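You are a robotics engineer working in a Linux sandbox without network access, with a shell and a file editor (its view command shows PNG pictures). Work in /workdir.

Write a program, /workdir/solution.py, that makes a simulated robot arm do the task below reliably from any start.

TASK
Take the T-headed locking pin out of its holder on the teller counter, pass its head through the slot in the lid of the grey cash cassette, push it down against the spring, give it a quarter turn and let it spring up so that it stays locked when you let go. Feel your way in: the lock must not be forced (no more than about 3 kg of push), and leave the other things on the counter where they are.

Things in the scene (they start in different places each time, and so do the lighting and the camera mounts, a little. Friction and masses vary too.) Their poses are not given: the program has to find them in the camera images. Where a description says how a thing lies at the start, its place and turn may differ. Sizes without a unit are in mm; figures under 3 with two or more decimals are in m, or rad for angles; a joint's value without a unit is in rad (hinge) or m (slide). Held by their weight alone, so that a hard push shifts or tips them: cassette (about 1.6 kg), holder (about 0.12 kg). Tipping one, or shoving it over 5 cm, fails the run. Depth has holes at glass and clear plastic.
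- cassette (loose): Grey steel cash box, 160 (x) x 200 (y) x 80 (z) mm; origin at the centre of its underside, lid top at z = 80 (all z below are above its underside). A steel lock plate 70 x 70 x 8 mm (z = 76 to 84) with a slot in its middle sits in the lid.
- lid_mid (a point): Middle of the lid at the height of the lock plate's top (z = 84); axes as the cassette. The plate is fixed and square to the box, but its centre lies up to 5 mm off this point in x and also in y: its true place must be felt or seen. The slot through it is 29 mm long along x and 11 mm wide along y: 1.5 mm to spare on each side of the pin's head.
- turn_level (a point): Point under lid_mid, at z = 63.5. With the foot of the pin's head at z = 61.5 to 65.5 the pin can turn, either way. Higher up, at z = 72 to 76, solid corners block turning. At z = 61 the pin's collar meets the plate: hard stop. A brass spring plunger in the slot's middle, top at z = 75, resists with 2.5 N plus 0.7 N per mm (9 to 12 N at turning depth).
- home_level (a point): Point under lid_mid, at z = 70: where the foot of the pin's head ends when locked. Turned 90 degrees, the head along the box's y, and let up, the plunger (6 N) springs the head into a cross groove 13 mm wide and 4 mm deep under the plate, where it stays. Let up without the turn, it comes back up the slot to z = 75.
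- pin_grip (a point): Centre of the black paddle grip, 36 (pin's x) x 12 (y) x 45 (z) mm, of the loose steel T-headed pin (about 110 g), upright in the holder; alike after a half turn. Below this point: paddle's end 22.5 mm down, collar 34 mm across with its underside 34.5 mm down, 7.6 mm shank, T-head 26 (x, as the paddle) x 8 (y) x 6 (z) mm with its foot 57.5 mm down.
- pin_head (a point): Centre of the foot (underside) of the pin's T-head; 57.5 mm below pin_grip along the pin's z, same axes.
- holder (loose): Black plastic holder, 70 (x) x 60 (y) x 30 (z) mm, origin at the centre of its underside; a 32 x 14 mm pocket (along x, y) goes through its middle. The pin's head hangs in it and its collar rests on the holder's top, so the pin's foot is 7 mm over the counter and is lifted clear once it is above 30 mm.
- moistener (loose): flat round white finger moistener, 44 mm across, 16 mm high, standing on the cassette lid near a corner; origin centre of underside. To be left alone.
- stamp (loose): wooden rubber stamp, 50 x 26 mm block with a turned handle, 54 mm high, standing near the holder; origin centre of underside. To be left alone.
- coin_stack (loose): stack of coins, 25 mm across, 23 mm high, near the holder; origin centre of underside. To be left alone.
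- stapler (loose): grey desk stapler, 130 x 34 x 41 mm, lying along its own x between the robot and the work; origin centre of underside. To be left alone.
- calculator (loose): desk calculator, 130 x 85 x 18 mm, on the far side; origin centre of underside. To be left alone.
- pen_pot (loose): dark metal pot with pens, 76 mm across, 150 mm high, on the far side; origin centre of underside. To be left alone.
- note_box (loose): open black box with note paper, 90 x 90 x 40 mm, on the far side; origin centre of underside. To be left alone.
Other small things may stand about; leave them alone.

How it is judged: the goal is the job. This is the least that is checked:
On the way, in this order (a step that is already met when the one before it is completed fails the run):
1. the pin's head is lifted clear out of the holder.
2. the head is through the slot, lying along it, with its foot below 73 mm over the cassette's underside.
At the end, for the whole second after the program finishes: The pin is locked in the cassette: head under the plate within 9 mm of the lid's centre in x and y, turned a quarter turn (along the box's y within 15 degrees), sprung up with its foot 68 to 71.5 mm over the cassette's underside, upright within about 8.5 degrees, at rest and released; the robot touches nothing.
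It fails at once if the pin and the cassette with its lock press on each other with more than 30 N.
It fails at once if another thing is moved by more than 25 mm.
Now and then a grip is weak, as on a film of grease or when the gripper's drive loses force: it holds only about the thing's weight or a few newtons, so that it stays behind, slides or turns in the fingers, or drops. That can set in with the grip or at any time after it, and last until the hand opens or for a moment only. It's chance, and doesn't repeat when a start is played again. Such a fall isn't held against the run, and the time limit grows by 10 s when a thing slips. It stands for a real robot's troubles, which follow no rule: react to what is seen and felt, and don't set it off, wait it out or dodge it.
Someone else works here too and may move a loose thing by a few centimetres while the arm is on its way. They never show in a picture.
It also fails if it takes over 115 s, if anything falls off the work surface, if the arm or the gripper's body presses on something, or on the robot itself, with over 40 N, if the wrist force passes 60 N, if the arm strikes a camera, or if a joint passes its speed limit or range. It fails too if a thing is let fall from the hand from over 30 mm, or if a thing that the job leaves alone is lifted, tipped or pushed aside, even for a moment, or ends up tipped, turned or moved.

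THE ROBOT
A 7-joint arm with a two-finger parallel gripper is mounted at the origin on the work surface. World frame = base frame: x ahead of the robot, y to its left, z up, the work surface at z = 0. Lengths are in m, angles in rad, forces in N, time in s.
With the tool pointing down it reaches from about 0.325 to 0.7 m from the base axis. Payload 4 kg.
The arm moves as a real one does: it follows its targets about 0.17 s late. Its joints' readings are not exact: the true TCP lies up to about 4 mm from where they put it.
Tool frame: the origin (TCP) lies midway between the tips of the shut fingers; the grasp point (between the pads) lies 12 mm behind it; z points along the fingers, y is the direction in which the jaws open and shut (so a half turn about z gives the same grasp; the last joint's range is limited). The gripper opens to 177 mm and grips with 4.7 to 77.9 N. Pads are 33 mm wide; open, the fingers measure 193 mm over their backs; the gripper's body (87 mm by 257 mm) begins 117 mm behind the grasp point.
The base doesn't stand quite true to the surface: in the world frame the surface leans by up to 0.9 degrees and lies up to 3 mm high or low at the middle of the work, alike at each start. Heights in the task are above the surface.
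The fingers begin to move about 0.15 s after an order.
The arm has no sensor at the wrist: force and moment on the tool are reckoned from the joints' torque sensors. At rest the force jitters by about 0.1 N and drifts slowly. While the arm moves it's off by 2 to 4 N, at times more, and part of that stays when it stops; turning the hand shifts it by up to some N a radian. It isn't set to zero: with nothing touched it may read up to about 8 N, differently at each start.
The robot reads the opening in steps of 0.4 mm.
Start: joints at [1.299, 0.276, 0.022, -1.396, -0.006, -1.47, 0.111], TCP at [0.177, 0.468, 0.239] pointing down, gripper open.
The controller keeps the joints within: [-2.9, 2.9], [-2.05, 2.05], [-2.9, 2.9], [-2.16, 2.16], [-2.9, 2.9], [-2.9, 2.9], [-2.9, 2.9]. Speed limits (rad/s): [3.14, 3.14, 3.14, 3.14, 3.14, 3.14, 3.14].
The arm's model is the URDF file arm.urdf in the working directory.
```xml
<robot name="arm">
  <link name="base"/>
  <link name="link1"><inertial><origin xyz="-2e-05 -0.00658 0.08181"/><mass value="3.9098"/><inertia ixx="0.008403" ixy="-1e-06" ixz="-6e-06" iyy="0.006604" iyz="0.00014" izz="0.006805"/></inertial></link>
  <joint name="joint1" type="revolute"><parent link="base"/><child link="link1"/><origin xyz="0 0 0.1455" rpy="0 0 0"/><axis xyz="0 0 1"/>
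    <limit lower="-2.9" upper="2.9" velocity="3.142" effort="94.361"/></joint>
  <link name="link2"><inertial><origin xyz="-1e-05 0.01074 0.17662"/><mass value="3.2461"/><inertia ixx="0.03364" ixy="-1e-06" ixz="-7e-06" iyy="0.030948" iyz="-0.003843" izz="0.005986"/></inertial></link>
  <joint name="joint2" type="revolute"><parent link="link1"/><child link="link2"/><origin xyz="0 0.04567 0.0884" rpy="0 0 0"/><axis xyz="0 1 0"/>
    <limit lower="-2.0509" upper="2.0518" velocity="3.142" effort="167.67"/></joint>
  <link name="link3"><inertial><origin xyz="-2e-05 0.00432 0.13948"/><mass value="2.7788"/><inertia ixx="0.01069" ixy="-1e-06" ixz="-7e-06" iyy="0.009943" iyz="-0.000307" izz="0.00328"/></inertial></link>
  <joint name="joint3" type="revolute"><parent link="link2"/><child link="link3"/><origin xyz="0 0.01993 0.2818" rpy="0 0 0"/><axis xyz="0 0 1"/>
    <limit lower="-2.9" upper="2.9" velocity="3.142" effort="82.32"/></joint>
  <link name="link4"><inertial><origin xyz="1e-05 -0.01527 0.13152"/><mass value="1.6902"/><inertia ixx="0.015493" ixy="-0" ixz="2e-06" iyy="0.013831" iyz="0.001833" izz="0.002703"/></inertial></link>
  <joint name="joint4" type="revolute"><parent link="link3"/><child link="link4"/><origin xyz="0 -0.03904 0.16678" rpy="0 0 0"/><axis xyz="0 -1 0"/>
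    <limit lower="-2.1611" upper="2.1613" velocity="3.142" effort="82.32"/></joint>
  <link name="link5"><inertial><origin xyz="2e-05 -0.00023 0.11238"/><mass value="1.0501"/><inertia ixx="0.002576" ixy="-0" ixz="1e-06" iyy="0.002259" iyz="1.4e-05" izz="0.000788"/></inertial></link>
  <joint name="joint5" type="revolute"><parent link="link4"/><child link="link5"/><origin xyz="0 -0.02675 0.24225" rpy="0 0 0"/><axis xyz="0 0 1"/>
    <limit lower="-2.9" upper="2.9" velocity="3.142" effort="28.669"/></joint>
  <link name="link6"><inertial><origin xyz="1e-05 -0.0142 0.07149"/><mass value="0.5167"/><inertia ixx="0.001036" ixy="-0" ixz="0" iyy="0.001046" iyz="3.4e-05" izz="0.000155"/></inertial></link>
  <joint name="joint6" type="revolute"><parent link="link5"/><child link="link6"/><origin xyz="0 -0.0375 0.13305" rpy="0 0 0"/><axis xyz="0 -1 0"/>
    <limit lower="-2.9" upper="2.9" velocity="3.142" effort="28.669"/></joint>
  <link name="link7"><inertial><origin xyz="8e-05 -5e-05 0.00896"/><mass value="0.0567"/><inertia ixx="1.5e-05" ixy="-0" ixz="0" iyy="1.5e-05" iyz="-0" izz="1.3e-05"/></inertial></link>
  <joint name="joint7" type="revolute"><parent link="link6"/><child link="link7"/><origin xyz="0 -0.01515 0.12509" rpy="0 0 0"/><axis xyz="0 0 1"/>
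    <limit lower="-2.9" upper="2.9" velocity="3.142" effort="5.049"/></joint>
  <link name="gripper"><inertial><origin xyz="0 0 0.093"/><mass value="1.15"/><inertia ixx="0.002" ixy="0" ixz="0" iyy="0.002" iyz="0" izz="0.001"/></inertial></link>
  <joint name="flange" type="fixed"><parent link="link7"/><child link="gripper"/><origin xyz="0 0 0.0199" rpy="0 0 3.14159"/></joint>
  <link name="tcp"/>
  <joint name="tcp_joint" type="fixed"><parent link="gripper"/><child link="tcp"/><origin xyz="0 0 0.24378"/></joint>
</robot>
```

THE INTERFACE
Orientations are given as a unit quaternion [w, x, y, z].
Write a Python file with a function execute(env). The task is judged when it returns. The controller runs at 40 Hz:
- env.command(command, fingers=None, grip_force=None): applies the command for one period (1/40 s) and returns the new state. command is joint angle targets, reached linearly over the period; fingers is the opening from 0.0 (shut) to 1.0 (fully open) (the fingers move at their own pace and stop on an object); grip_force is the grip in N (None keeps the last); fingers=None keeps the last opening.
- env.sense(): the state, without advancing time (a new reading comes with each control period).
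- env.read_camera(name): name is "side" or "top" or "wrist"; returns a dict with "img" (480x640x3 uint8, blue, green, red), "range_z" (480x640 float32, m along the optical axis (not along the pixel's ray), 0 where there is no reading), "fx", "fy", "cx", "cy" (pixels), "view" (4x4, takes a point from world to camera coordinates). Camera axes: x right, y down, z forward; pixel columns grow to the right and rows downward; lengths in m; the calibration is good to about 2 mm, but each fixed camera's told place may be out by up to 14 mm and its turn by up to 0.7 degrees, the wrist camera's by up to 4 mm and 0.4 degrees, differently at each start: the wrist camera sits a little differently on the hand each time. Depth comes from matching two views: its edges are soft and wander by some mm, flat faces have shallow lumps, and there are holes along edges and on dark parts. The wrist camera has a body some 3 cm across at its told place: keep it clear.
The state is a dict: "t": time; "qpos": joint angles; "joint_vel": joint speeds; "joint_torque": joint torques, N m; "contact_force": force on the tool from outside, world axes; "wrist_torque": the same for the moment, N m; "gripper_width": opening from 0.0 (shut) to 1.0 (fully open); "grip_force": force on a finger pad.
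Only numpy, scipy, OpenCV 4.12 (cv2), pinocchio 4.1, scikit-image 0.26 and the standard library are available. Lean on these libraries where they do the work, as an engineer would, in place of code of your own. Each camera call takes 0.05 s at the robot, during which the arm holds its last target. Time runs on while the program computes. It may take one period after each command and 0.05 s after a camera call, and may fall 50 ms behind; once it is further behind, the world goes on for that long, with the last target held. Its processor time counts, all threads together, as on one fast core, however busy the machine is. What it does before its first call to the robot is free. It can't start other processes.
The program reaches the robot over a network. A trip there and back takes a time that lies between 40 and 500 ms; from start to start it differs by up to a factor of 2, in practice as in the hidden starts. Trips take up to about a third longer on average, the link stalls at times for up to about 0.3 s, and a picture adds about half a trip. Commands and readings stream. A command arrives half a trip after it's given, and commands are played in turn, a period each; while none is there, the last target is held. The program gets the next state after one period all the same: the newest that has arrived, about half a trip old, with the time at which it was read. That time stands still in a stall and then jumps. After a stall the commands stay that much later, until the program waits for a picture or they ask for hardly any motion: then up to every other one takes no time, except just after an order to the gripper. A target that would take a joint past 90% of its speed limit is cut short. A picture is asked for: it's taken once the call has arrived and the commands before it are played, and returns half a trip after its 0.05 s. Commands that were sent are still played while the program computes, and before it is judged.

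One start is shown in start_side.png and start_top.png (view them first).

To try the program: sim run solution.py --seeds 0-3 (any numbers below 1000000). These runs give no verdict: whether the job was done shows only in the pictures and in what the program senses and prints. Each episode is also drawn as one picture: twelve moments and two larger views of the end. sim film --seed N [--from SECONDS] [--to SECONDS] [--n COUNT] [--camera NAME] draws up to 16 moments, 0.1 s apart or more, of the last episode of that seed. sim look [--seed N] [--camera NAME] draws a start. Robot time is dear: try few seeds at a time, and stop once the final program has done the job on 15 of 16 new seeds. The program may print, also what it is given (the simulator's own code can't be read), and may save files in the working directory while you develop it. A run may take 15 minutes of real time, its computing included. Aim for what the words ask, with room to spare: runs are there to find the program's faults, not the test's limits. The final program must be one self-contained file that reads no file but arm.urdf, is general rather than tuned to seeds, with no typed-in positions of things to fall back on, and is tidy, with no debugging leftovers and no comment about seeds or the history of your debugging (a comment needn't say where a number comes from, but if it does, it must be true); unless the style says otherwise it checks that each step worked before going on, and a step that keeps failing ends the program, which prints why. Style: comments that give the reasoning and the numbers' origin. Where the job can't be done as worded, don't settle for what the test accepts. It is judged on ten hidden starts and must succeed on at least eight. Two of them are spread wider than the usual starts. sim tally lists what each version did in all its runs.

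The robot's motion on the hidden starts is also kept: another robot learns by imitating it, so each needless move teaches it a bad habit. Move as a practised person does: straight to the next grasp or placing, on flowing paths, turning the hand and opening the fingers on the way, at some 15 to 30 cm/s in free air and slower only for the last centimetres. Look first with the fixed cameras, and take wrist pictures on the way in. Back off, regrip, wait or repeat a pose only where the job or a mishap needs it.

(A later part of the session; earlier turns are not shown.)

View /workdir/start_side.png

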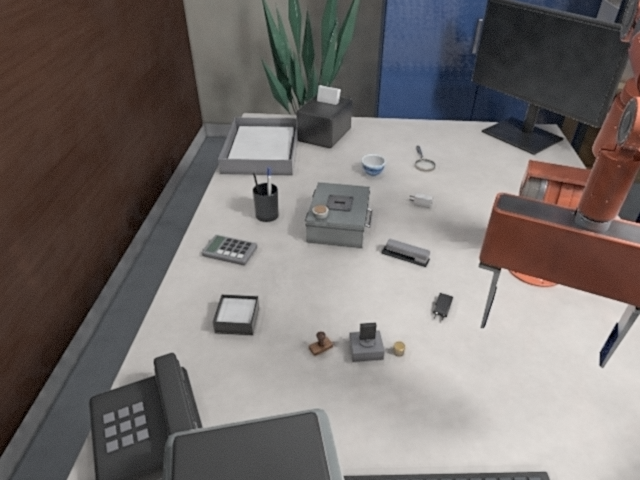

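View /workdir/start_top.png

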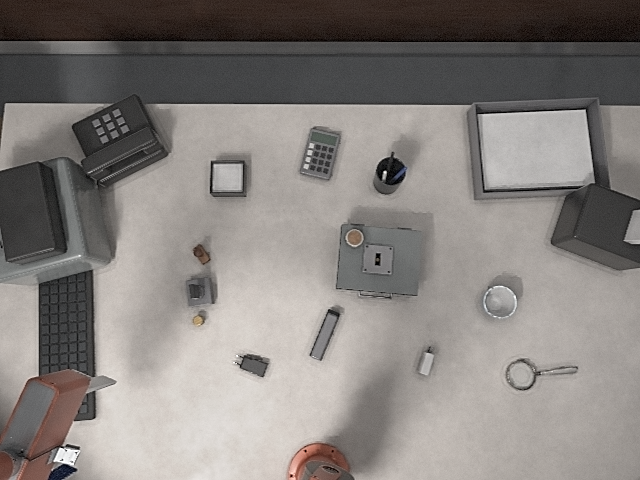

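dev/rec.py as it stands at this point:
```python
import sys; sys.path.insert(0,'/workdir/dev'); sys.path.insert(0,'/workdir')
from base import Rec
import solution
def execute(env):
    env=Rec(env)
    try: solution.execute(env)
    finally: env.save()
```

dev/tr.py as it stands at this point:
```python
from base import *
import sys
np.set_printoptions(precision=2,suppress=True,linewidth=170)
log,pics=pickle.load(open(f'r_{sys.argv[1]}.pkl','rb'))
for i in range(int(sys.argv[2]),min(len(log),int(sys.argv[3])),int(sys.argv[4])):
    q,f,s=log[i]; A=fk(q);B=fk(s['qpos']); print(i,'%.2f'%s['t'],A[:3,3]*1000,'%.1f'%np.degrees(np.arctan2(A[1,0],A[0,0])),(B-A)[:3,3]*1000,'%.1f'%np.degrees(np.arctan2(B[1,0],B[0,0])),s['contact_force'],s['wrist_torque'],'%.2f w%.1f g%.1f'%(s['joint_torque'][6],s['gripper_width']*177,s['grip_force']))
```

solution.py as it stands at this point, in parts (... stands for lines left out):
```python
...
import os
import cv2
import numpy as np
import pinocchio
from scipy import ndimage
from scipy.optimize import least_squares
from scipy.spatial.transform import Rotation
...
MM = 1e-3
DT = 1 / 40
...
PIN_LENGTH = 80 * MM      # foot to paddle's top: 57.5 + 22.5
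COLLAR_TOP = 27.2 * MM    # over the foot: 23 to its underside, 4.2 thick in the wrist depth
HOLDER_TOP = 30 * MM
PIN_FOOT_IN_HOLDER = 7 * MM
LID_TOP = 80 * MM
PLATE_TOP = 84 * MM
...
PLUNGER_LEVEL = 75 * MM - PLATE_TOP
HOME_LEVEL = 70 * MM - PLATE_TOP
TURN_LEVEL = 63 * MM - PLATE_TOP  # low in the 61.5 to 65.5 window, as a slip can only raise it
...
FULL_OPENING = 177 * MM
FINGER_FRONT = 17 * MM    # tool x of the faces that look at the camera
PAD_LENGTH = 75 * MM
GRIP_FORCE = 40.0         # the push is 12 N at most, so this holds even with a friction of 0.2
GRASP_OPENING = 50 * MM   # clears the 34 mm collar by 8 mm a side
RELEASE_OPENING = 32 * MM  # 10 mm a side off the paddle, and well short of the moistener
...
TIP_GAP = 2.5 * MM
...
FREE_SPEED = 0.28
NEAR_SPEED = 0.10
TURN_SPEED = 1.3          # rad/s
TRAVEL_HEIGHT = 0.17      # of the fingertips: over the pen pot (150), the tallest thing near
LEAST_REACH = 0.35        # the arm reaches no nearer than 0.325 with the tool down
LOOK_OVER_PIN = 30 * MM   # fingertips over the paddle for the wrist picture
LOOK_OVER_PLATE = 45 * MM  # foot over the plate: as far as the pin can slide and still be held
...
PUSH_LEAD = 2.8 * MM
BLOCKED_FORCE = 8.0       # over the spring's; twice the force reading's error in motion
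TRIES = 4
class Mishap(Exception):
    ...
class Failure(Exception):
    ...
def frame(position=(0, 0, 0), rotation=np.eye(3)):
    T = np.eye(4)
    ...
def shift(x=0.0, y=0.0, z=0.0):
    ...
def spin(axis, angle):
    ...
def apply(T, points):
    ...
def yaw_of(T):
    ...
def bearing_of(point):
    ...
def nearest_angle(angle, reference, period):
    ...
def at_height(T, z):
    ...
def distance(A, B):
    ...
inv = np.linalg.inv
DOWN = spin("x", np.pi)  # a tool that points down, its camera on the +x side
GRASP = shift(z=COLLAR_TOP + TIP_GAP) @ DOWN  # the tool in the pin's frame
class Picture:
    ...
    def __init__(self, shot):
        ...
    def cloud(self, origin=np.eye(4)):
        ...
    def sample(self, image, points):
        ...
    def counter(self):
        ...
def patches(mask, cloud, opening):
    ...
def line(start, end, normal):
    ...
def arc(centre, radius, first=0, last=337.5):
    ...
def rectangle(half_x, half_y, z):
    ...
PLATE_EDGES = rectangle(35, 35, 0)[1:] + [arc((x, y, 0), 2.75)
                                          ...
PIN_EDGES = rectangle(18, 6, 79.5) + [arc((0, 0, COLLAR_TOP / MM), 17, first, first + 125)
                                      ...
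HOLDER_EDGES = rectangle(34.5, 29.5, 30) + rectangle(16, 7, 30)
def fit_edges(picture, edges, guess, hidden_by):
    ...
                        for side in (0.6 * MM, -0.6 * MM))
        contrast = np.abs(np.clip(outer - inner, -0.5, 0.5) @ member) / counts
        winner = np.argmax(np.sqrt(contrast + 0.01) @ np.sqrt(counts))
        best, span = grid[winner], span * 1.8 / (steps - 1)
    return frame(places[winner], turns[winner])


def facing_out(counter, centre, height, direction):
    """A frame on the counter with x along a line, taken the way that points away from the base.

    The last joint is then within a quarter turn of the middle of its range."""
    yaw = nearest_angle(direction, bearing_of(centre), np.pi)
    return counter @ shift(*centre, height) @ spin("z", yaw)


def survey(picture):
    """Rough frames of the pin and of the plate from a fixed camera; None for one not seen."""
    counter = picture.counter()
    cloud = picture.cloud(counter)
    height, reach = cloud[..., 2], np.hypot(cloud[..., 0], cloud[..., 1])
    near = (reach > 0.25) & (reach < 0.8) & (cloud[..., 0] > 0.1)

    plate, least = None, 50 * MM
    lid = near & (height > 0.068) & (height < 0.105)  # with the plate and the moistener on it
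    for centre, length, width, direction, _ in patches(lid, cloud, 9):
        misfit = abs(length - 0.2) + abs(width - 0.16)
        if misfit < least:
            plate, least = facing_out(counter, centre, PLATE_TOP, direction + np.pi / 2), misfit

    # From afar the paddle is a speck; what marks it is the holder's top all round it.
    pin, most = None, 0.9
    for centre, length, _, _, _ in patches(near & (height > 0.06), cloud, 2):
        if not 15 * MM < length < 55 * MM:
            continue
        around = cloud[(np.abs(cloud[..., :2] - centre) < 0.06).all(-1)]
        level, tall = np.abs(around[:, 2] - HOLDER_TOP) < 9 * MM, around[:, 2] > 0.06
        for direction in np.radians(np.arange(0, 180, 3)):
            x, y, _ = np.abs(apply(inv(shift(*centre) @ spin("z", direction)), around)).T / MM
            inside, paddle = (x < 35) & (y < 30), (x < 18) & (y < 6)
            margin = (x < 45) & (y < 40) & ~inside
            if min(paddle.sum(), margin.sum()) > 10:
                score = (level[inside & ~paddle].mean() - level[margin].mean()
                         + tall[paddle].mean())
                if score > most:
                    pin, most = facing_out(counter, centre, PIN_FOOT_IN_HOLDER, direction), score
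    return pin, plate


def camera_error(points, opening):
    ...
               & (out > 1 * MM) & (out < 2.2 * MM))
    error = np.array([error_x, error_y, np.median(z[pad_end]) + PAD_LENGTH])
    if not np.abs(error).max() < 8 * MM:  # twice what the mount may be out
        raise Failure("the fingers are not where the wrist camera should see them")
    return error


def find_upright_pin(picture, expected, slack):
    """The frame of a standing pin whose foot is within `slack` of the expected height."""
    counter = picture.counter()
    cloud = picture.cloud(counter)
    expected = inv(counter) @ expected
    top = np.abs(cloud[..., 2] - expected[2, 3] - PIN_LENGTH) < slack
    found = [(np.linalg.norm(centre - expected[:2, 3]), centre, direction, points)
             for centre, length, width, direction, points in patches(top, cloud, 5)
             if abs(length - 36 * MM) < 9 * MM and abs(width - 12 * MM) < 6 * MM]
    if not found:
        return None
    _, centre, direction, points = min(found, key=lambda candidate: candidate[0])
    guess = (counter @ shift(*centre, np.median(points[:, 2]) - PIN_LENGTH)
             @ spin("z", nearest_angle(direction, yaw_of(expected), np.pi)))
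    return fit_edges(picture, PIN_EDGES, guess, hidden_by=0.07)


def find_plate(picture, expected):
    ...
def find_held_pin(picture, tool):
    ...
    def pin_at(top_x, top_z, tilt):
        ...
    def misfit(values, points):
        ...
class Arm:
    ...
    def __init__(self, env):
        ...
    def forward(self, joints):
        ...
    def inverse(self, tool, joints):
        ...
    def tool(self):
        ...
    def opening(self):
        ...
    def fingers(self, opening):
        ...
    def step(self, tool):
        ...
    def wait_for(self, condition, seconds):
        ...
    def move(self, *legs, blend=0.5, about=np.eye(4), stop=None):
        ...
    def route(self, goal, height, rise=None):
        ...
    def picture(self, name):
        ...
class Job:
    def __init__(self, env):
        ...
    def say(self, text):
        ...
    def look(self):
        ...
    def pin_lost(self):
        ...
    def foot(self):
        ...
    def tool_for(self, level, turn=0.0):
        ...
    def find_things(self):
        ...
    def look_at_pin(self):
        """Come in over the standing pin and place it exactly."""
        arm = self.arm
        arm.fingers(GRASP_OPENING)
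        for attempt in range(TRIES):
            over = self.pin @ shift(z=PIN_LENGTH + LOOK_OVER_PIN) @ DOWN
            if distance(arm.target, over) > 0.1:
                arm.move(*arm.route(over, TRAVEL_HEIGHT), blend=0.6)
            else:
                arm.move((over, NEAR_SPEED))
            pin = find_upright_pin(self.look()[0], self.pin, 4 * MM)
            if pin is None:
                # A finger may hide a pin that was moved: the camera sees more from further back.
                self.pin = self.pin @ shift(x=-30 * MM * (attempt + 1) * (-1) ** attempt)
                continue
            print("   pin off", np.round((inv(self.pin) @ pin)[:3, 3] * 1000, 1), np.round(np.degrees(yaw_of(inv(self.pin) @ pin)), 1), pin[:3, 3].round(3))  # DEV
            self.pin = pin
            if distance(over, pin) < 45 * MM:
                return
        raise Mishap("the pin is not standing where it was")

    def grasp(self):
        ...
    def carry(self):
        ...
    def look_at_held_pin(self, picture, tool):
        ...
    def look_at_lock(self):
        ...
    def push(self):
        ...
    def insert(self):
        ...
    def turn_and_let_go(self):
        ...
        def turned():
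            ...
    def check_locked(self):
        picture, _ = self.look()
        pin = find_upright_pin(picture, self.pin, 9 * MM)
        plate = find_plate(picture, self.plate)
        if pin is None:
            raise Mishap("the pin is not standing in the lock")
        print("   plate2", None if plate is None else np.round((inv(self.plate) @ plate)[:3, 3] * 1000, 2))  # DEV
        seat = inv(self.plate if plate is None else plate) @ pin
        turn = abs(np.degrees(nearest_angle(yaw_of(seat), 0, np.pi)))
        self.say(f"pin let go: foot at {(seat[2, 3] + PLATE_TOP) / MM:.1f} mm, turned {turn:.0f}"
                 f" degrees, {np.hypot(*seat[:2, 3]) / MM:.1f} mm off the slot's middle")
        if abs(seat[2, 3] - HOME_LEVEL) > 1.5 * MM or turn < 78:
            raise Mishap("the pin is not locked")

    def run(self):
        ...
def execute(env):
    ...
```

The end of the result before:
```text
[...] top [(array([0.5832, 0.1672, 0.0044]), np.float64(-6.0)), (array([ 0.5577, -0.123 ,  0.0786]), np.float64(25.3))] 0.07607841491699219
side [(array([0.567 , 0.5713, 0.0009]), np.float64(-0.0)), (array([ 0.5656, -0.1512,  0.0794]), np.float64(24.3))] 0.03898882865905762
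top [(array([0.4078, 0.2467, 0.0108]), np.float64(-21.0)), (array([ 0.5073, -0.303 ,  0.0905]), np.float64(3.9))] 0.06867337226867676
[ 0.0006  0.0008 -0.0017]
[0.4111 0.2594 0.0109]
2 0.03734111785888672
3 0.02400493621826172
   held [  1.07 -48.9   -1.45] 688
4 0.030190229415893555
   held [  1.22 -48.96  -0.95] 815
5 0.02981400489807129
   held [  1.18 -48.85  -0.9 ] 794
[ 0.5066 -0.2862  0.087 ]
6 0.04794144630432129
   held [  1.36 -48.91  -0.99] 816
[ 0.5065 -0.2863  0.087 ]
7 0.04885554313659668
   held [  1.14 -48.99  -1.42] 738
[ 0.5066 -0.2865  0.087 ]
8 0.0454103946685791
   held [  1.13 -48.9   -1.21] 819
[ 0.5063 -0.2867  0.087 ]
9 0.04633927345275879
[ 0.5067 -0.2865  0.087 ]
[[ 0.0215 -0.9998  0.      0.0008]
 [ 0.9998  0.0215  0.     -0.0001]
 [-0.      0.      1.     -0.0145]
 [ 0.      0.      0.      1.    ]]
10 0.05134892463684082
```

```bash
cd /workdir; sim run dev/rec.py --seeds 4-7
```

```text
seed 4: ran (11.88 s, 0.07 s of it while the program computed)
  peaks (forces smoothed over 0.04 s; joint_speed as a share of its limit): {'wrist_N': 2.78, 'joint_speed': 0.2}
  printed:
       cam [1.28 0.75 3.34]
     10.4 s  giving up: the pin is not standing where it was
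    saved 4
seed 5: ran (10.42 s, 0.1 s of it while the program computed)
  peaks (forces smoothed over 0.04 s; joint_speed as a share of its limit): {'wrist_N': 2.53, 'joint_speed': 0.28}
  printed:
       cam [3.25 1.65 2.7 ]
      8.9 s  giving up: the pin is not standing where it was
    saved 3
seed 6: ran (23.39 s, 0.23 s of it while the program computed)
  peaks (forces smoothed over 0.04 s; joint_speed as a share of its limit): {'wrist_N': 8.91, 'joint_speed': 0.41}
  printed:
       cam [-0.09  1.89 -2.  ]
       pin off [ 2.9 16.7  0.7] -1.0 [ 0.637 -0.2    0.008]
      7.3 s  pin gripped
       held [  0.08 -50.64   0.26] 845
       plate off [ 1.7 -5.2  3.9] -0.6 [0.5889 0.2583 0.086 ]
       held [  0.37 -50.73  -0.23] 896
       foot True [  0.15   0.05 -20.81] 10.486969639320558
     17.3 s  head through the slot, foot at 63.2 mm
       up [  0.22   0.6  -17.37] 7.368121136879215
       plate2 [-0.47 -0.4   0.05]
     21.9 s  pin let go: foot at 69.7 mm, turned 90 degrees, 0.9 mm off the slot's middle
     21.9 s  locked
    saved 6
seed 7: ran (10.62 s, 0.05 s of it while the program computed)
  peaks (forces smoothed over 0.04 s; joint_speed as a share of its limit): {'wrist_N': 1.3, 'joint_speed': 0.18}
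  printed:
       cam [ 0.2  -0.45 -0.68]
      9.1 s  giving up: the pin is not standing where it was
    saved 5
seed 4 drawn, picture: /workdir/pics/film_8_4.png
seed 5 drawn, picture: /workdir/pics/film_8_5.png
seed 6 drawn, picture: /workdir/pics/film_8_6.png
seed 7 drawn, picture: /workdir/pics/film_8_7.png
4 run
```

```bash
cd /workdir; python3 - <<'E'
s=open('solution.py').read()
s=s.replace('''def facing_out(counter, centre, height, direction):
    """A frame on the counter with x along a line, taken the way that points away from the base.

    The last joint is then within a quarter turn of the middle of its range."""
    yaw = nearest_angle(direction, bearing_of(centre), np.pi)
    return counter @ shift(*centre, height) @ spin("z", yaw)
''','''def facing_out(centre, height, direction):
    """An upright frame with x along a line, taken the way that points away from the base.

    The last joint is then within a quarter turn of the middle of its range."""
    return shift(*centre, height) @ spin("z", nearest_angle(direction, bearing_of(centre), np.pi))
''').replace("facing_out(counter, ","facing_out(")
s=s.replace('''def find_upright_pin(picture, expected, slack):
    """The frame of a standing pin whose foot is within `slack` of the expected height."""''','''def find_upright_pin(picture, expected, foot_height, slack):
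    """The frame of a standing pin whose foot is within `slack` of a height over the counter."""''')
s=s.replace("cloud[..., 2] - expected[2, 3] - PIN_LENGTH","cloud[..., 2] - foot_height - PIN_LENGTH")
s=s.replace("self.pin, 4 * MM)","self.pin, PIN_FOOT_IN_HOLDER, 4 * MM)").replace("self.pin, 9 * MM)","self.pin, PLATE_TOP + HOME_LEVEL, 9 * MM)")
open('solution.py','w').write(s)
E
sim run dev/rec.py --seeds 4,5,7,8 || echo bad; cd dev; python3 tr.py 6 0 1000 8
```

```text
seed 4: ran (23.91 s, 0.18 s of it while the program computed)
  peaks (forces smoothed over 0.04 s; joint_speed as a share of its limit): {'wrist_N': 9.06, 'joint_speed': 0.41}
  printed:
       cam [1.3  0.74 3.08]
       pin off [ 9.3 13.9  0.5] 4.7 [ 0.657 -0.117  0.008]
      7.8 s  pin gripped
       held [  0.26 -50.71   0.64] 766
       plate off [-0.3 -4.   0.6] 1.5 [0.6294 0.0906 0.0852]
       held [  0.33 -50.8   -0.11] 831
       foot True [-1.000e-01 -2.000e-02 -2.076e+01] 10.884611367738236
     17.4 s  head through the slot, foot at 63.2 mm
       up [ -0.18   0.45 -17.41] 6.360582654960697
       plate2 [-0.35 -0.12  0.03]
     22.4 s  pin let go: foot at 69.6 mm, turned 90 degrees, 0.8 mm off the slot's middle
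     22.4 s  locked
    saved 7
seed 5: ran (24.02 s, 0.28 s of it while the program computed)
  peaks (forces smoothed over 0.04 s; joint_speed as a share of its limit): {'wrist_N': 9.14, 'joint_speed': 0.41}
  printed:
       cam [3.25 1.61 3.32]
       pin off [-2.7  2.   4.3] 4.5 [0.441 0.33  0.011]
      6.3 s  pin gripped
       held [  0.11 -50.64   0.43] 787
       plate off [11.8  3.4 -1.9] 0.3 [ 0.5938 -0.2399  0.0864]
       held [  0.59 -50.71  -0.32] 802
       foot True [  0.3    0.11 -20.71] 11.188522268292495
     17.4 s  head through the slot, foot at 63.3 mm
       up [  0.41  -0.38 -17.3 ] 8.652030560652106
       plate2 [-0.35 -0.04 -0.06]
     22.4 s  pin let go: foot at 69.9 mm, turned 90 degrees, 1.3 mm off the slot's middle
     22.4 s  locked
    saved 10
seed 7: ran (23.06 s, 0.11 s of it while the program computed)
  peaks (forces smoothed over 0.04 s; joint_speed as a share of its limit): {'wrist_N': 9.4, 'joint_speed': 0.41}
  printed:
       cam [ 0.35 -0.64 -1.1 ]
       pin off [5.2 5.8 1.7] 6.3 [0.554 0.235 0.009]
      6.5 s  pin gripped
       held [ 1.160e+00 -5.065e+01  2.000e-02] 846
       plate off [1.7 2.9 0.7] 0.5 [ 0.4947 -0.135   0.0865]
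       held [  1.01 -50.72  -0.1 ] 868
       foot True [ -0.12   0.17 -20.97] 10.450519951270762
     16.6 s  head through the slot, foot at 63.0 mm
       up [ -0.46   0.35 -17.46] 5.990863033454184
       plate2 [ 1.41 -0.24 -0.01]
     21.5 s  pin let go: foot at 69.6 mm, turned 90 degrees, 2.1 mm off the slot's middle
     21.5 s  locked
    saved 8
seed 8: ran (10.99 s, 0.14 s of it while the program computed)
  peaks (forces smoothed over 0.04 s; joint_speed as a share of its limit): {'wrist_N': 4.67, 'joint_speed': 0.24}
  printed:
       cam [-0.46 -0.89 -1.01]
       pin off [ 2.9 15.6  1.7] 5.3 [ 0.552 -0.265  0.009]
      7.8 s  pin gripped
      9.3 s  giving up: the pin slipped out of the fingers
    saved 9
seed 4 drawn, picture: /workdir/pics/film_12_4.png
seed 5 drawn, picture: /workdir/pics/film_12_5.png
seed 7 drawn, picture: /workdir/pics/film_12_7.png
seed 8 drawn, picture: /workdir/pics/film_12_8.png
4 run
0 0.78 [173.14 468.28 234.87] 69.6 [-0.05 -0.01 -0.08] 69.6 [-0.9   4.8   0.37] [0.56 0.04 0.34] 0.39 w176.9 g0.0
8 0.95 [176.42 463.39 234.37] 69.0 [-3.34  4.87  0.41] 69.6 [-0.84  4.78  0.29] [0.57 0.04 0.34] 0.34 w176.9 g0.0
16 1.18 [195.31 435.28 231.53] 65.7 [-22.24  32.98   3.26] 69.6 [-0.9   4.89  0.44] [0.56 0.04 0.34] 0.34 w175.4 g0.0
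24 1.38 [225.43 390.46 226.98] 60.3 [-52.42  77.53   7.56] 69.6 [-0.85  5.13  0.89] [0.55 0.01 0.35] 0.34 w140.6 g0.0
32 1.58 [256.42 344.33 222.31] 54.8 [-79.42 117.17   9.9 ] 68.9 [-2.63  6.91  0.86] [0.78 0.24 0.26] 0.44 w101.0 g0.0
40 1.79 [287.41 298.21 217.63] 49.3 [-89.44 133.5   12.83] 65.3 [-3.9   5.71 -2.07] [ 1.08  0.69 -0.14] -0.01 w59.2 g0.0
48 1.98 [318.4  252.09 212.96] 43.8 [-93.39 140.06  13.94] 60.5 [-2.92  5.68 -0.14] [ 0.76  0.39 -0.09] -0.21 w50.1 g0.0
56 2.19 [349.39 205.97 208.28] 38.3 [-90.88 136.5   13.75] 54.6 [-3.61  6.12 -0.54] [ 0.86  0.51 -0.29] -0.46 w50.1 g0.0
64 2.39 [380.37 159.85 203.6 ] 32.8 [-91.   136.58  13.79] 49.1 [-2.69  5.74 -0.32] [ 0.77  0.36 -0.25] -0.38 w50.1 g0.0
72 2.57 [411.36 113.73 198.93] 27.3 [-95.12 142.56  14.35] 44.3 [-0.43  5.17 -0.06] [0.7  0.06 0.02] -0.11 w50.1 g0.0
80 2.77 [442.35  67.6  194.25] 21.8 [-94.21 141.15  14.98] 38.6 [-2.36  4.23  0.25] [ 0.53  0.32 -0.39] -0.55 w50.1 g0.0
88 2.99 [473.34  21.48 189.58] 16.3 [-94.27 136.67  13.51] 32.6 [-0.5   4.18  0.87] [ 0.33  0.04 -0.07] -0.20 w50.1 g0.0
96 3.18 [504.33 -24.64 184.9 ] 10.8 [-95.62 139.03  13.73] 27.4 [-0.48  4.84  0.7 ] [ 0.48  0.08 -0.22] -0.36 w50.1 g0.0
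104 3.39 [535.32 -70.76 180.23] 5.2 [-94.34 137.57  13.64] 21.6 [-0.69  3.98 -0.51] [ 0.56  0.09 -0.31] -0.42 w50.1 g0.0
112 3.58 [ 566.29 -116.86  175.53] -0.3 [-94.46 140.02  13.95] 16.3 [-1.34  3.96 -0.1 ] [ 0.52  0.17 -0.44] -0.64 w50.1 g0.0
120 3.77 [ 594.73 -159.18  167.9 ] -5.3 [-92.68 138.37  17.24] 11.1 [-1.96  3.39 -0.34] [ 0.47  0.25 -0.56] -0.65 w50.1 g0.0
128 3.98 [ 614.01 -187.88  149.66] -8.7 [-79.49 119.12  30.74] 5.4 [-1.6   5.   -1.76] [ 0.87  0.09 -0.69] -0.55 w50.1 g0.0
136 4.17 [ 626.57 -206.58  127.92] -11.0 [-63.48  95.65  48.22] 0.4 [-1.21  2.4   0.05] [ 0.24  0.18 -0.41] -0.25 w50.1 g0.0
144 4.38 [ 631.94 -214.57  118.3 ] -11.9 [-39.88  58.05  49.45] -5.0 [-0.67  3.41 -0.27] [ 0.47  0.06 -0.53] -0.36 w50.1 g0.0
152 5.20 [ 632.34 -215.11  117.56] -12.0 [0.05 0.71 0.38] -11.9 [-2.98  2.43  0.11] [ 0.26  0.48 -0.65] -0.54 w50.1 g0.0
160 5.39 [ 633.88 -211.4   112.03] -12.3 [-1.34 -3.1   5.71] -11.9 [-3.28  2.55  0.19] [ 0.25  0.54 -0.69] -0.54 w50.1 g0.0
168 5.62 [ 637.44 -202.75   96.65] -12.9 [ -4.61 -11.84  20.78] -12.0 [-2.86  2.44  0.61] [ 0.2   0.52 -0.61] -0.47 w50.1 g0.0
176 5.81 [ 638.12 -200.67   77.94] -13.0 [ -2.86 -13.37  35.42] -12.4 [-3.09  1.56  1.02] [ 0.1   0.57 -0.59] -0.42 w50.1 g0.0
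184 6.02 [ 637.93 -200.56   58.51] -13.0 [-0.4  -4.25 39.45] -12.9 [-1.74  2.55 -0.07] [ 0.32  0.26 -0.53] -0.39 w50.1 g0.0
192 6.16 [ 637.78 -200.46   41.55] -13.0 [ 0.9   0.26 43.4 ] -12.9 [-0.45  3.12  0.95] [ 0.25  0.23 -0.45] -0.31 w50.1 g0.0
200 6.41 [ 637.74 -200.44   37.87] -13.0 [ 0.49  0.4  22.89] -13.0 [-1.51  2.94  0.28] [ 0.28  0.29 -0.52] -0.34 w50.1 g0.0
208 6.58 [ 637.74 -200.44   37.87] -13.0 [-0.17 -0.32  7.62] -13.1 [-1.6   2.37 -0.34] [ 0.26  0.27 -0.5 ] -0.36 w50.1 g0.0
216 6.82 [ 637.74 -200.44   37.87] -13.0 [-0.02 -0.15  0.66] -13.1 [-1.13  2.76 -0.37] [ 0.34  0.17 -0.49] -0.32 w50.1 g0.0
224 7.01 [ 637.74 -200.44   37.87] -13.0 [ 0.04 -0.16  0.2 ] -13.1 [-1.2   2.83 -0.16] [ 0.34  0.18 -0.5 ] -0.33 w50.1 g0.0
232 7.22 [ 637.74 -200.44   37.87] -13.0 [-0.02 -0.15  0.05] -13.1 [-1.22  2.73 -0.08] [ 0.31  0.19 -0.48] -0.34 w25.1 g0.0
240 7.35 [ 637.75 -200.44   37.92] -13.0 [-0.09 -0.27 -0.01] -13.1 [-1.15  2.96 -0.16] [ 0.34  0.18 -0.5 ] -0.33 w12.0 g40.0
248 7.59 [ 637.82 -200.49   45.93] -13.0 [-0.16 -0.22 -8.02] -13.1 [-1.13  2.74  0.13] [ 0.31  0.2  -0.48] -0.28 w12.0 g40.0
256 7.81 [ 638.1  -200.66   75.65] -13.0 [ -0.44  -0.03 -37.74] -13.1 [-1.1   2.65 -0.21] [ 0.27  0.21 -0.48] -0.32 w12.0 g40.0
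264 8.00 [ 637.92 -196.41  111.61] -13.0 [ -2.95  -3.44 -71.77] -13.1 [-0.24  2.38 -3.53] [ 0.31 -0.06 -0.35] -0.24 w12.0 g40.0
272 8.19 [ 635.03 -168.61  148.74] -12.6 [  1.92 -32.   -82.41] -13.1 [-1.26  1.49 -2.1 ] [ 0.26  0.04 -0.34] -0.35 w12.0 g40.0
280 8.42 [ 630.06 -122.2   169.99] -11.9 [  7.06 -74.89 -65.8 ] -13.0 [-0.8   2.57 -2.5 ] [ 0.44 -0.02 -0.54] -0.37 w12.0 g40.0
288 8.60 [624.17 -67.3  171.77] -11.0 [  10.9  -109.85  -34.86] -12.8 [-1.15  1.77 -0.91] [ 0.17  0.22 -0.44] -0.32 w12.0 g40.0
296 8.79 [618.2  -11.65 171.77] -10.2 [  15.73 -125.56   -6.46] -12.2 [-0.9   1.32  0.1 ] [ 0.12  0.19 -0.41] -0.22 w12.0 g40.0
304 9.00 [612.22  44.01 171.77] -9.4 [  14.18 -125.76    0.65] -11.4 [-0.52  2.95 -0.67] [ 0.28  0.18 -0.43] -0.29 w12.0 g40.0
312 9.21 [606.25  99.66 171.77] -8.5 [  14.15 -123.41    1.28] -10.7 [-1.03 -0.37 -3.15] [ 0.1  -0.08 -0.05] 0.15 w12.0 g40.0
320 9.42 [600.28 155.32 171.77] -7.7 [  13.88 -120.16    1.34] -9.8 [ 0.44 -0.79 -1.93] [-0.13 -0.08  0.18] 0.36 w12.0 g40.0
328 9.59 [594.35 210.58 171.47] -6.9 [  14.44 -125.6     1.6 ] -9.0 [ 1.37  1.89 -0.49] [ 0.12 -0.1   0.01] 0.16 w12.0 g40.0
336 9.81 [589.85 252.55 164.27] -6.2 [  11.83 -109.77   10.54] -8.2 [-0.88  1.64 -1.52] [ 0.21  0.12 -0.31] -0.15 w12.0 g40.0
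344 10.01 [588.64 263.85 157.07] -6.1 [  6.72 -64.88  17.67] -7.3 [-0.82  3.93 -1.22] [ 0.48  0.15 -0.51] -0.34 w12.0 g40.0
352 10.72 [588.62 264.04 156.34] -6.1 [ 0.07 -0.68  0.78] -6.2 [-2.37  1.79  0.7 ] [-0.06  0.62 -0.5 ] -0.39 w12.0 g40.0
360 10.91 [588.96 261.28 146.07] -6.3 [-0.15  2.16 10.84] -6.2 [-2.58  1.78  0.6 ] [-0.06  0.64 -0.52] -0.56 w12.0 g40.0
368 11.12 [589.33 258.1  131.31] -6.7 [ 1.09  6.24 25.42] -6.1 [-2.17  1.73  1.02] [-0.04  0.57 -0.49] -0.64 w12.0 g40.0
376 11.32 [589.26 257.94 123.  ] -6.7 [ 0.55  3.71 21.47] -6.3 [-1.19  2.56  0.44] [ 0.03  0.45 -0.43] -0.61 w12.0 g40.0
384 11.51 [589.21 257.98 119.4 ] -6.7 [ 0.62  0.09 13.94] -6.6 [-0.95  2.47  0.93] [ 0.    0.45 -0.43] -0.57 w12.0 g40.0
392 11.71 [589.18 257.99 117.41] -6.7 [ 0.45 -0.43  7.86] -6.7 [-0.49  1.78  0.93] [-0.13  0.41 -0.27] -0.44 w12.0 g40.0
400 11.88 [589.13 258.03 113.14] -6.7 [-0.    0.21  7.44] -6.7 [-0.75  1.88  0.36] [-0.05  0.35 -0.29] -0.48 w12.0 g40.0
408 12.10 [589.11 258.04 112.1 ] -6.7 [0.12 0.11 5.88] -6.7 [-1.41  2.05  0.45] [-0.03  0.45 -0.39] -0.56 w12.0 g40.0
416 12.22 [589.11 258.05 112.03] -6.7 [0.06 0.   3.4 ] -6.7 [-1.57  1.78  0.23] [-0.04  0.46 -0.39] -0.57 w12.0 g40.0
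424 12.52 [589.1  258.06 110.89] -6.7 [ 0.03 -0.05  1.39] -6.7 [-1.45  1.19  1.16] [-0.23  0.56 -0.31] -0.46 w12.0 g40.0
432 12.72 [589.07 258.07 109.3 ] -6.7 [ 0.08 -0.04  2.77] -6.7 [-1.24  1.22  1.12] [-0.23  0.52 -0.27] -0.45 w12.0 g40.0
440 12.85 [589.07 258.07 108.91] -6.7 [ 0.08 -0.04  2.38] -6.7 [-1.34  1.18  0.74] [-0.16  0.48 -0.29] -0.50 w12.0 g40.0
448 13.12 [589.05 258.09 107.65] -6.7 [-0.05  0.14  1.83] -6.7 [-1.17  1.34  0.33] [-0.09  0.41 -0.3 ] -0.46 w12.0 g40.0
456 13.30 [589.04 258.1  106.38] -6.7 [-0.01  0.12  2.53] -6.7 [-0.9   1.33  0.31] [-0.11  0.38 -0.26] -0.39 w12.0 g40.0
464 13.51 [589.03 258.1  105.69] -6.7 [-0.01  0.13  2.21] -6.7 [-0.71  1.32  0.07] [-0.07  0.32 -0.23] -0.32 w12.0 g40.0
472 13.72 [589.01 258.12 104.58] -6.7 [-0.04  0.11  2.08] -6.7 [-0.9   0.75  1.52] [-0.18  0.41 -0.16] -0.30 w12.0 g40.0
480 13.91 [589.   258.12 103.76] -6.7 [-0.05  0.1   2.63] -6.7 [-0.87  0.64  2.62] [-0.18  0.38 -0.14] -0.28 w12.0 g40.0
488 14.10 [588.99 258.13 103.2 ] -6.7 [-0.04  0.1   2.07] -6.7 [-1.03  0.91  3.23] [-0.12  0.37 -0.18] -0.28 w12.0 g40.0
496 14.28 [588.98 258.14 102.05] -6.7 [-0.04  0.09  2.23] -6.7 [-0.88  1.14  3.67] [-0.08  0.34 -0.18] -0.25 w12.0 g40.0
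504 14.50 [588.96 258.15 101.11] -6.7 [-0.03  0.08  2.34] -6.7 [-0.91  1.25  4.48] [-0.06  0.37 -0.22] -0.28 w12.0 g40.0
512 14.59 [588.95 258.16 100.35] -6.7 [-0.02  0.08  2.65] -6.7 [-1.04  1.44  4.93] [-0.07  0.41 -0.25] -0.32 w12.0 g40.0
520 14.87 [588.95 258.16  99.8 ] -6.7 [-0.03  0.06  1.83] -6.7 [-0.99  1.3   6.39] [-0.13  0.49 -0.23] -0.30 w12.0 g40.0
528 15.10 [588.93 258.17  98.7 ] -6.7 [-0.02  0.06  2.54] -6.7 [-0.84  1.44  6.61] [-0.11  0.45 -0.22] -0.23 w12.0 g40.0
536 15.30 [588.92 258.18  98.12] -6.7 [-0.01  0.05  2.44] -6.7 [-0.71  1.32  7.18] [-0.15  0.43 -0.18] -0.21 w12.0 g40.0
544 15.47 [588.92 258.18  97.5 ] -6.7 [-0.02  0.05  2.31] -6.7 [-0.38  1.48  7.62] [-0.11  0.38 -0.17] -0.14 w12.0 g40.0
552 15.72 [588.9  258.19  96.64] -6.7 [-0.01  0.05  2.21] -6.7 [-0.44  2.    8.38] [-0.07  0.42 -0.23] -0.18 w12.0 g40.0
560 15.91 [588.89 258.2   95.85] -6.7 [-0.    0.03  2.52] -6.7 [-0.11  1.93  8.44] [-0.04  0.35 -0.19] -0.18 w12.0 g40.0
568 16.11 [588.89 258.2   95.33] -6.7 [-0.    0.03  2.45] -6.7 [-0.47  1.86  8.86] [-0.06  0.42 -0.21] -0.21 w12.0 g40.0
576 16.31 [588.88 258.21  94.68] -6.7 [0.01 0.02 2.34] -6.7 [-0.77  1.58  9.51] [-0.11  0.47 -0.2 ] -0.18 w12.0 g40.0
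584 16.49 [588.87 258.22  93.97] -6.7 [0.02 0.02 2.46] -6.7 [-0.69  1.47 10.03] [-0.15  0.5  -0.18] -0.16 w12.0 g40.0
592 16.68 [588.86 258.22  93.4 ] -6.7 [0.02 0.01 2.48] -6.7 [-0.62  1.59 10.24] [-0.11  0.48 -0.16] -0.09 w12.0 g40.0
600 17.38 [588.86 258.22  93.28] -6.5 [0.01 0.03 1.13] -6.7 [-0.75  1.33 11.07] [-0.13  0.51 -0.14] -0.13 w12.0 g40.0
608 17.59 [588.85 258.19  93.28] 0.1 [0.02 0.06 1.12] -6.7 [-0.75  1.37 10.99] [-0.13  0.5  -0.15] -0.10 w12.0 g40.0
616 17.75 [588.83 258.12  93.28] 14.4 [0.03 0.13 1.12] -6.6 [-0.71  1.27 10.92] [-0.13  0.52 -0.16] -0.28 w12.0 g40.0
624 17.99 [588.84 258.05  93.28] 29.1 [0.23 0.25 1.15] -0.3 [-0.9   2.05 10.29] [ 0.03  0.34 -0.29] -0.47 w12.0 g40.0
632 18.20 [588.86 257.99  93.28] 43.8 [0.37 0.4  1.16] 13.3 [-0.89  3.8  11.1 ] [ 0.14  0.33 -0.38] -0.56 w12.0 g40.0
640 18.38 [588.9  257.94  93.28] 58.5 [0.38 0.48 1.15] 26.0 [-1.64  3.26 11.03] [ 0.04  0.35 -0.35] -0.55 w12.0 g40.0
648 18.60 [588.94 257.91  93.28] 73.2 [0.34 0.51 1.15] 42.5 [-1.77  4.28 10.54] [ 0.26  0.28 -0.24] -0.38 w12.0 g40.0
656 18.79 [588.98 257.9   93.28] 82.6 [0.31 0.51 1.16] 56.6 [-1.94  3.88 10.48] [ 0.27  0.23 -0.06] -0.21 w12.0 g40.0
664 19.00 [588.98 257.9   93.28] 83.3 [0.31 0.51 1.16] 71.5 [-2.85  4.31 10.32] [0.38 0.3  0.05] -0.09 w12.0 g40.0
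672 19.19 [588.99 257.9   93.94] 83.3 [0.31 0.53 0.5 ] 80.5 [-1.54  5.87 10.37] [0.65 0.09 0.55] 0.40 w12.0 g40.0
680 19.40 [589.05 257.85  98.5 ] 83.3 [ 0.24  0.56 -4.06] 83.0 [-1.29  5.87 10.78] [ 0.58 -0.03  0.62] 0.48 w12.0 g40.0
688 19.57 [589.11 257.81 103.07] 83.3 [ 0.18  0.61 -8.63] 83.3 [-1.21  5.68 10.83] [ 0.55 -0.03  0.59] 0.44 w12.0 g40.0
696 19.76 [589.12 257.81 103.72] 83.3 [ 0.17  0.62 -8.65] 83.3 [-0.85  5.59 10.49] [ 0.56 -0.15  0.58] 0.45 w12.0 g40.0
704 19.99 [589.12 257.81 103.72] 83.3 [ 0.23  0.63 -5.86] 83.3 [-0.8   6.32  7.9 ] [ 0.77 -0.09  0.61] 0.48 w12.0 g40.0
712 20.15 [589.12 257.81 103.72] 83.3 [ 0.25  0.63 -5.11] 83.3 [-0.49  6.96  7.15] [ 0.9  -0.16  0.68] 0.54 w12.0 g40.0
720 20.39 [589.12 257.81 103.72] 83.3 [ 0.24  0.63 -4.98] 83.3 [-0.59  6.83  7.1 ] [ 0.89 -0.17  0.65] 0.51 w12.0 g40.0
728 20.57 [589.14 257.8  105.07] 83.3 [-1.65 -0.24 -6.55] 83.3 [-1.12  5.47  1.29] [ 0.59 -0.1   0.58] 0.40 w30.5 g0.2
736 20.77 [589.41 257.69 124.3 ] 83.3 [ -1.23   0.12 -23.05] 83.3 [-1.38  5.38  0.62] [0.67 0.07 0.5 ] 0.34 w32.0 g0.0
744 20.98 [589.82 257.52 154.02] 83.3 [ -1.01   0.59 -50.96] 83.3 [-2.04  5.39 -0.  ] [0.72 0.21 0.43] 0.29 w32.0 g0.0
752 21.15 [590.15 257.39 178.16] 83.3 [ -1.4    0.48 -71.21] 83.3 [-1.64  5.06 -1.45] [0.78 0.25 0.45] 0.33 w32.0 g0.0
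```

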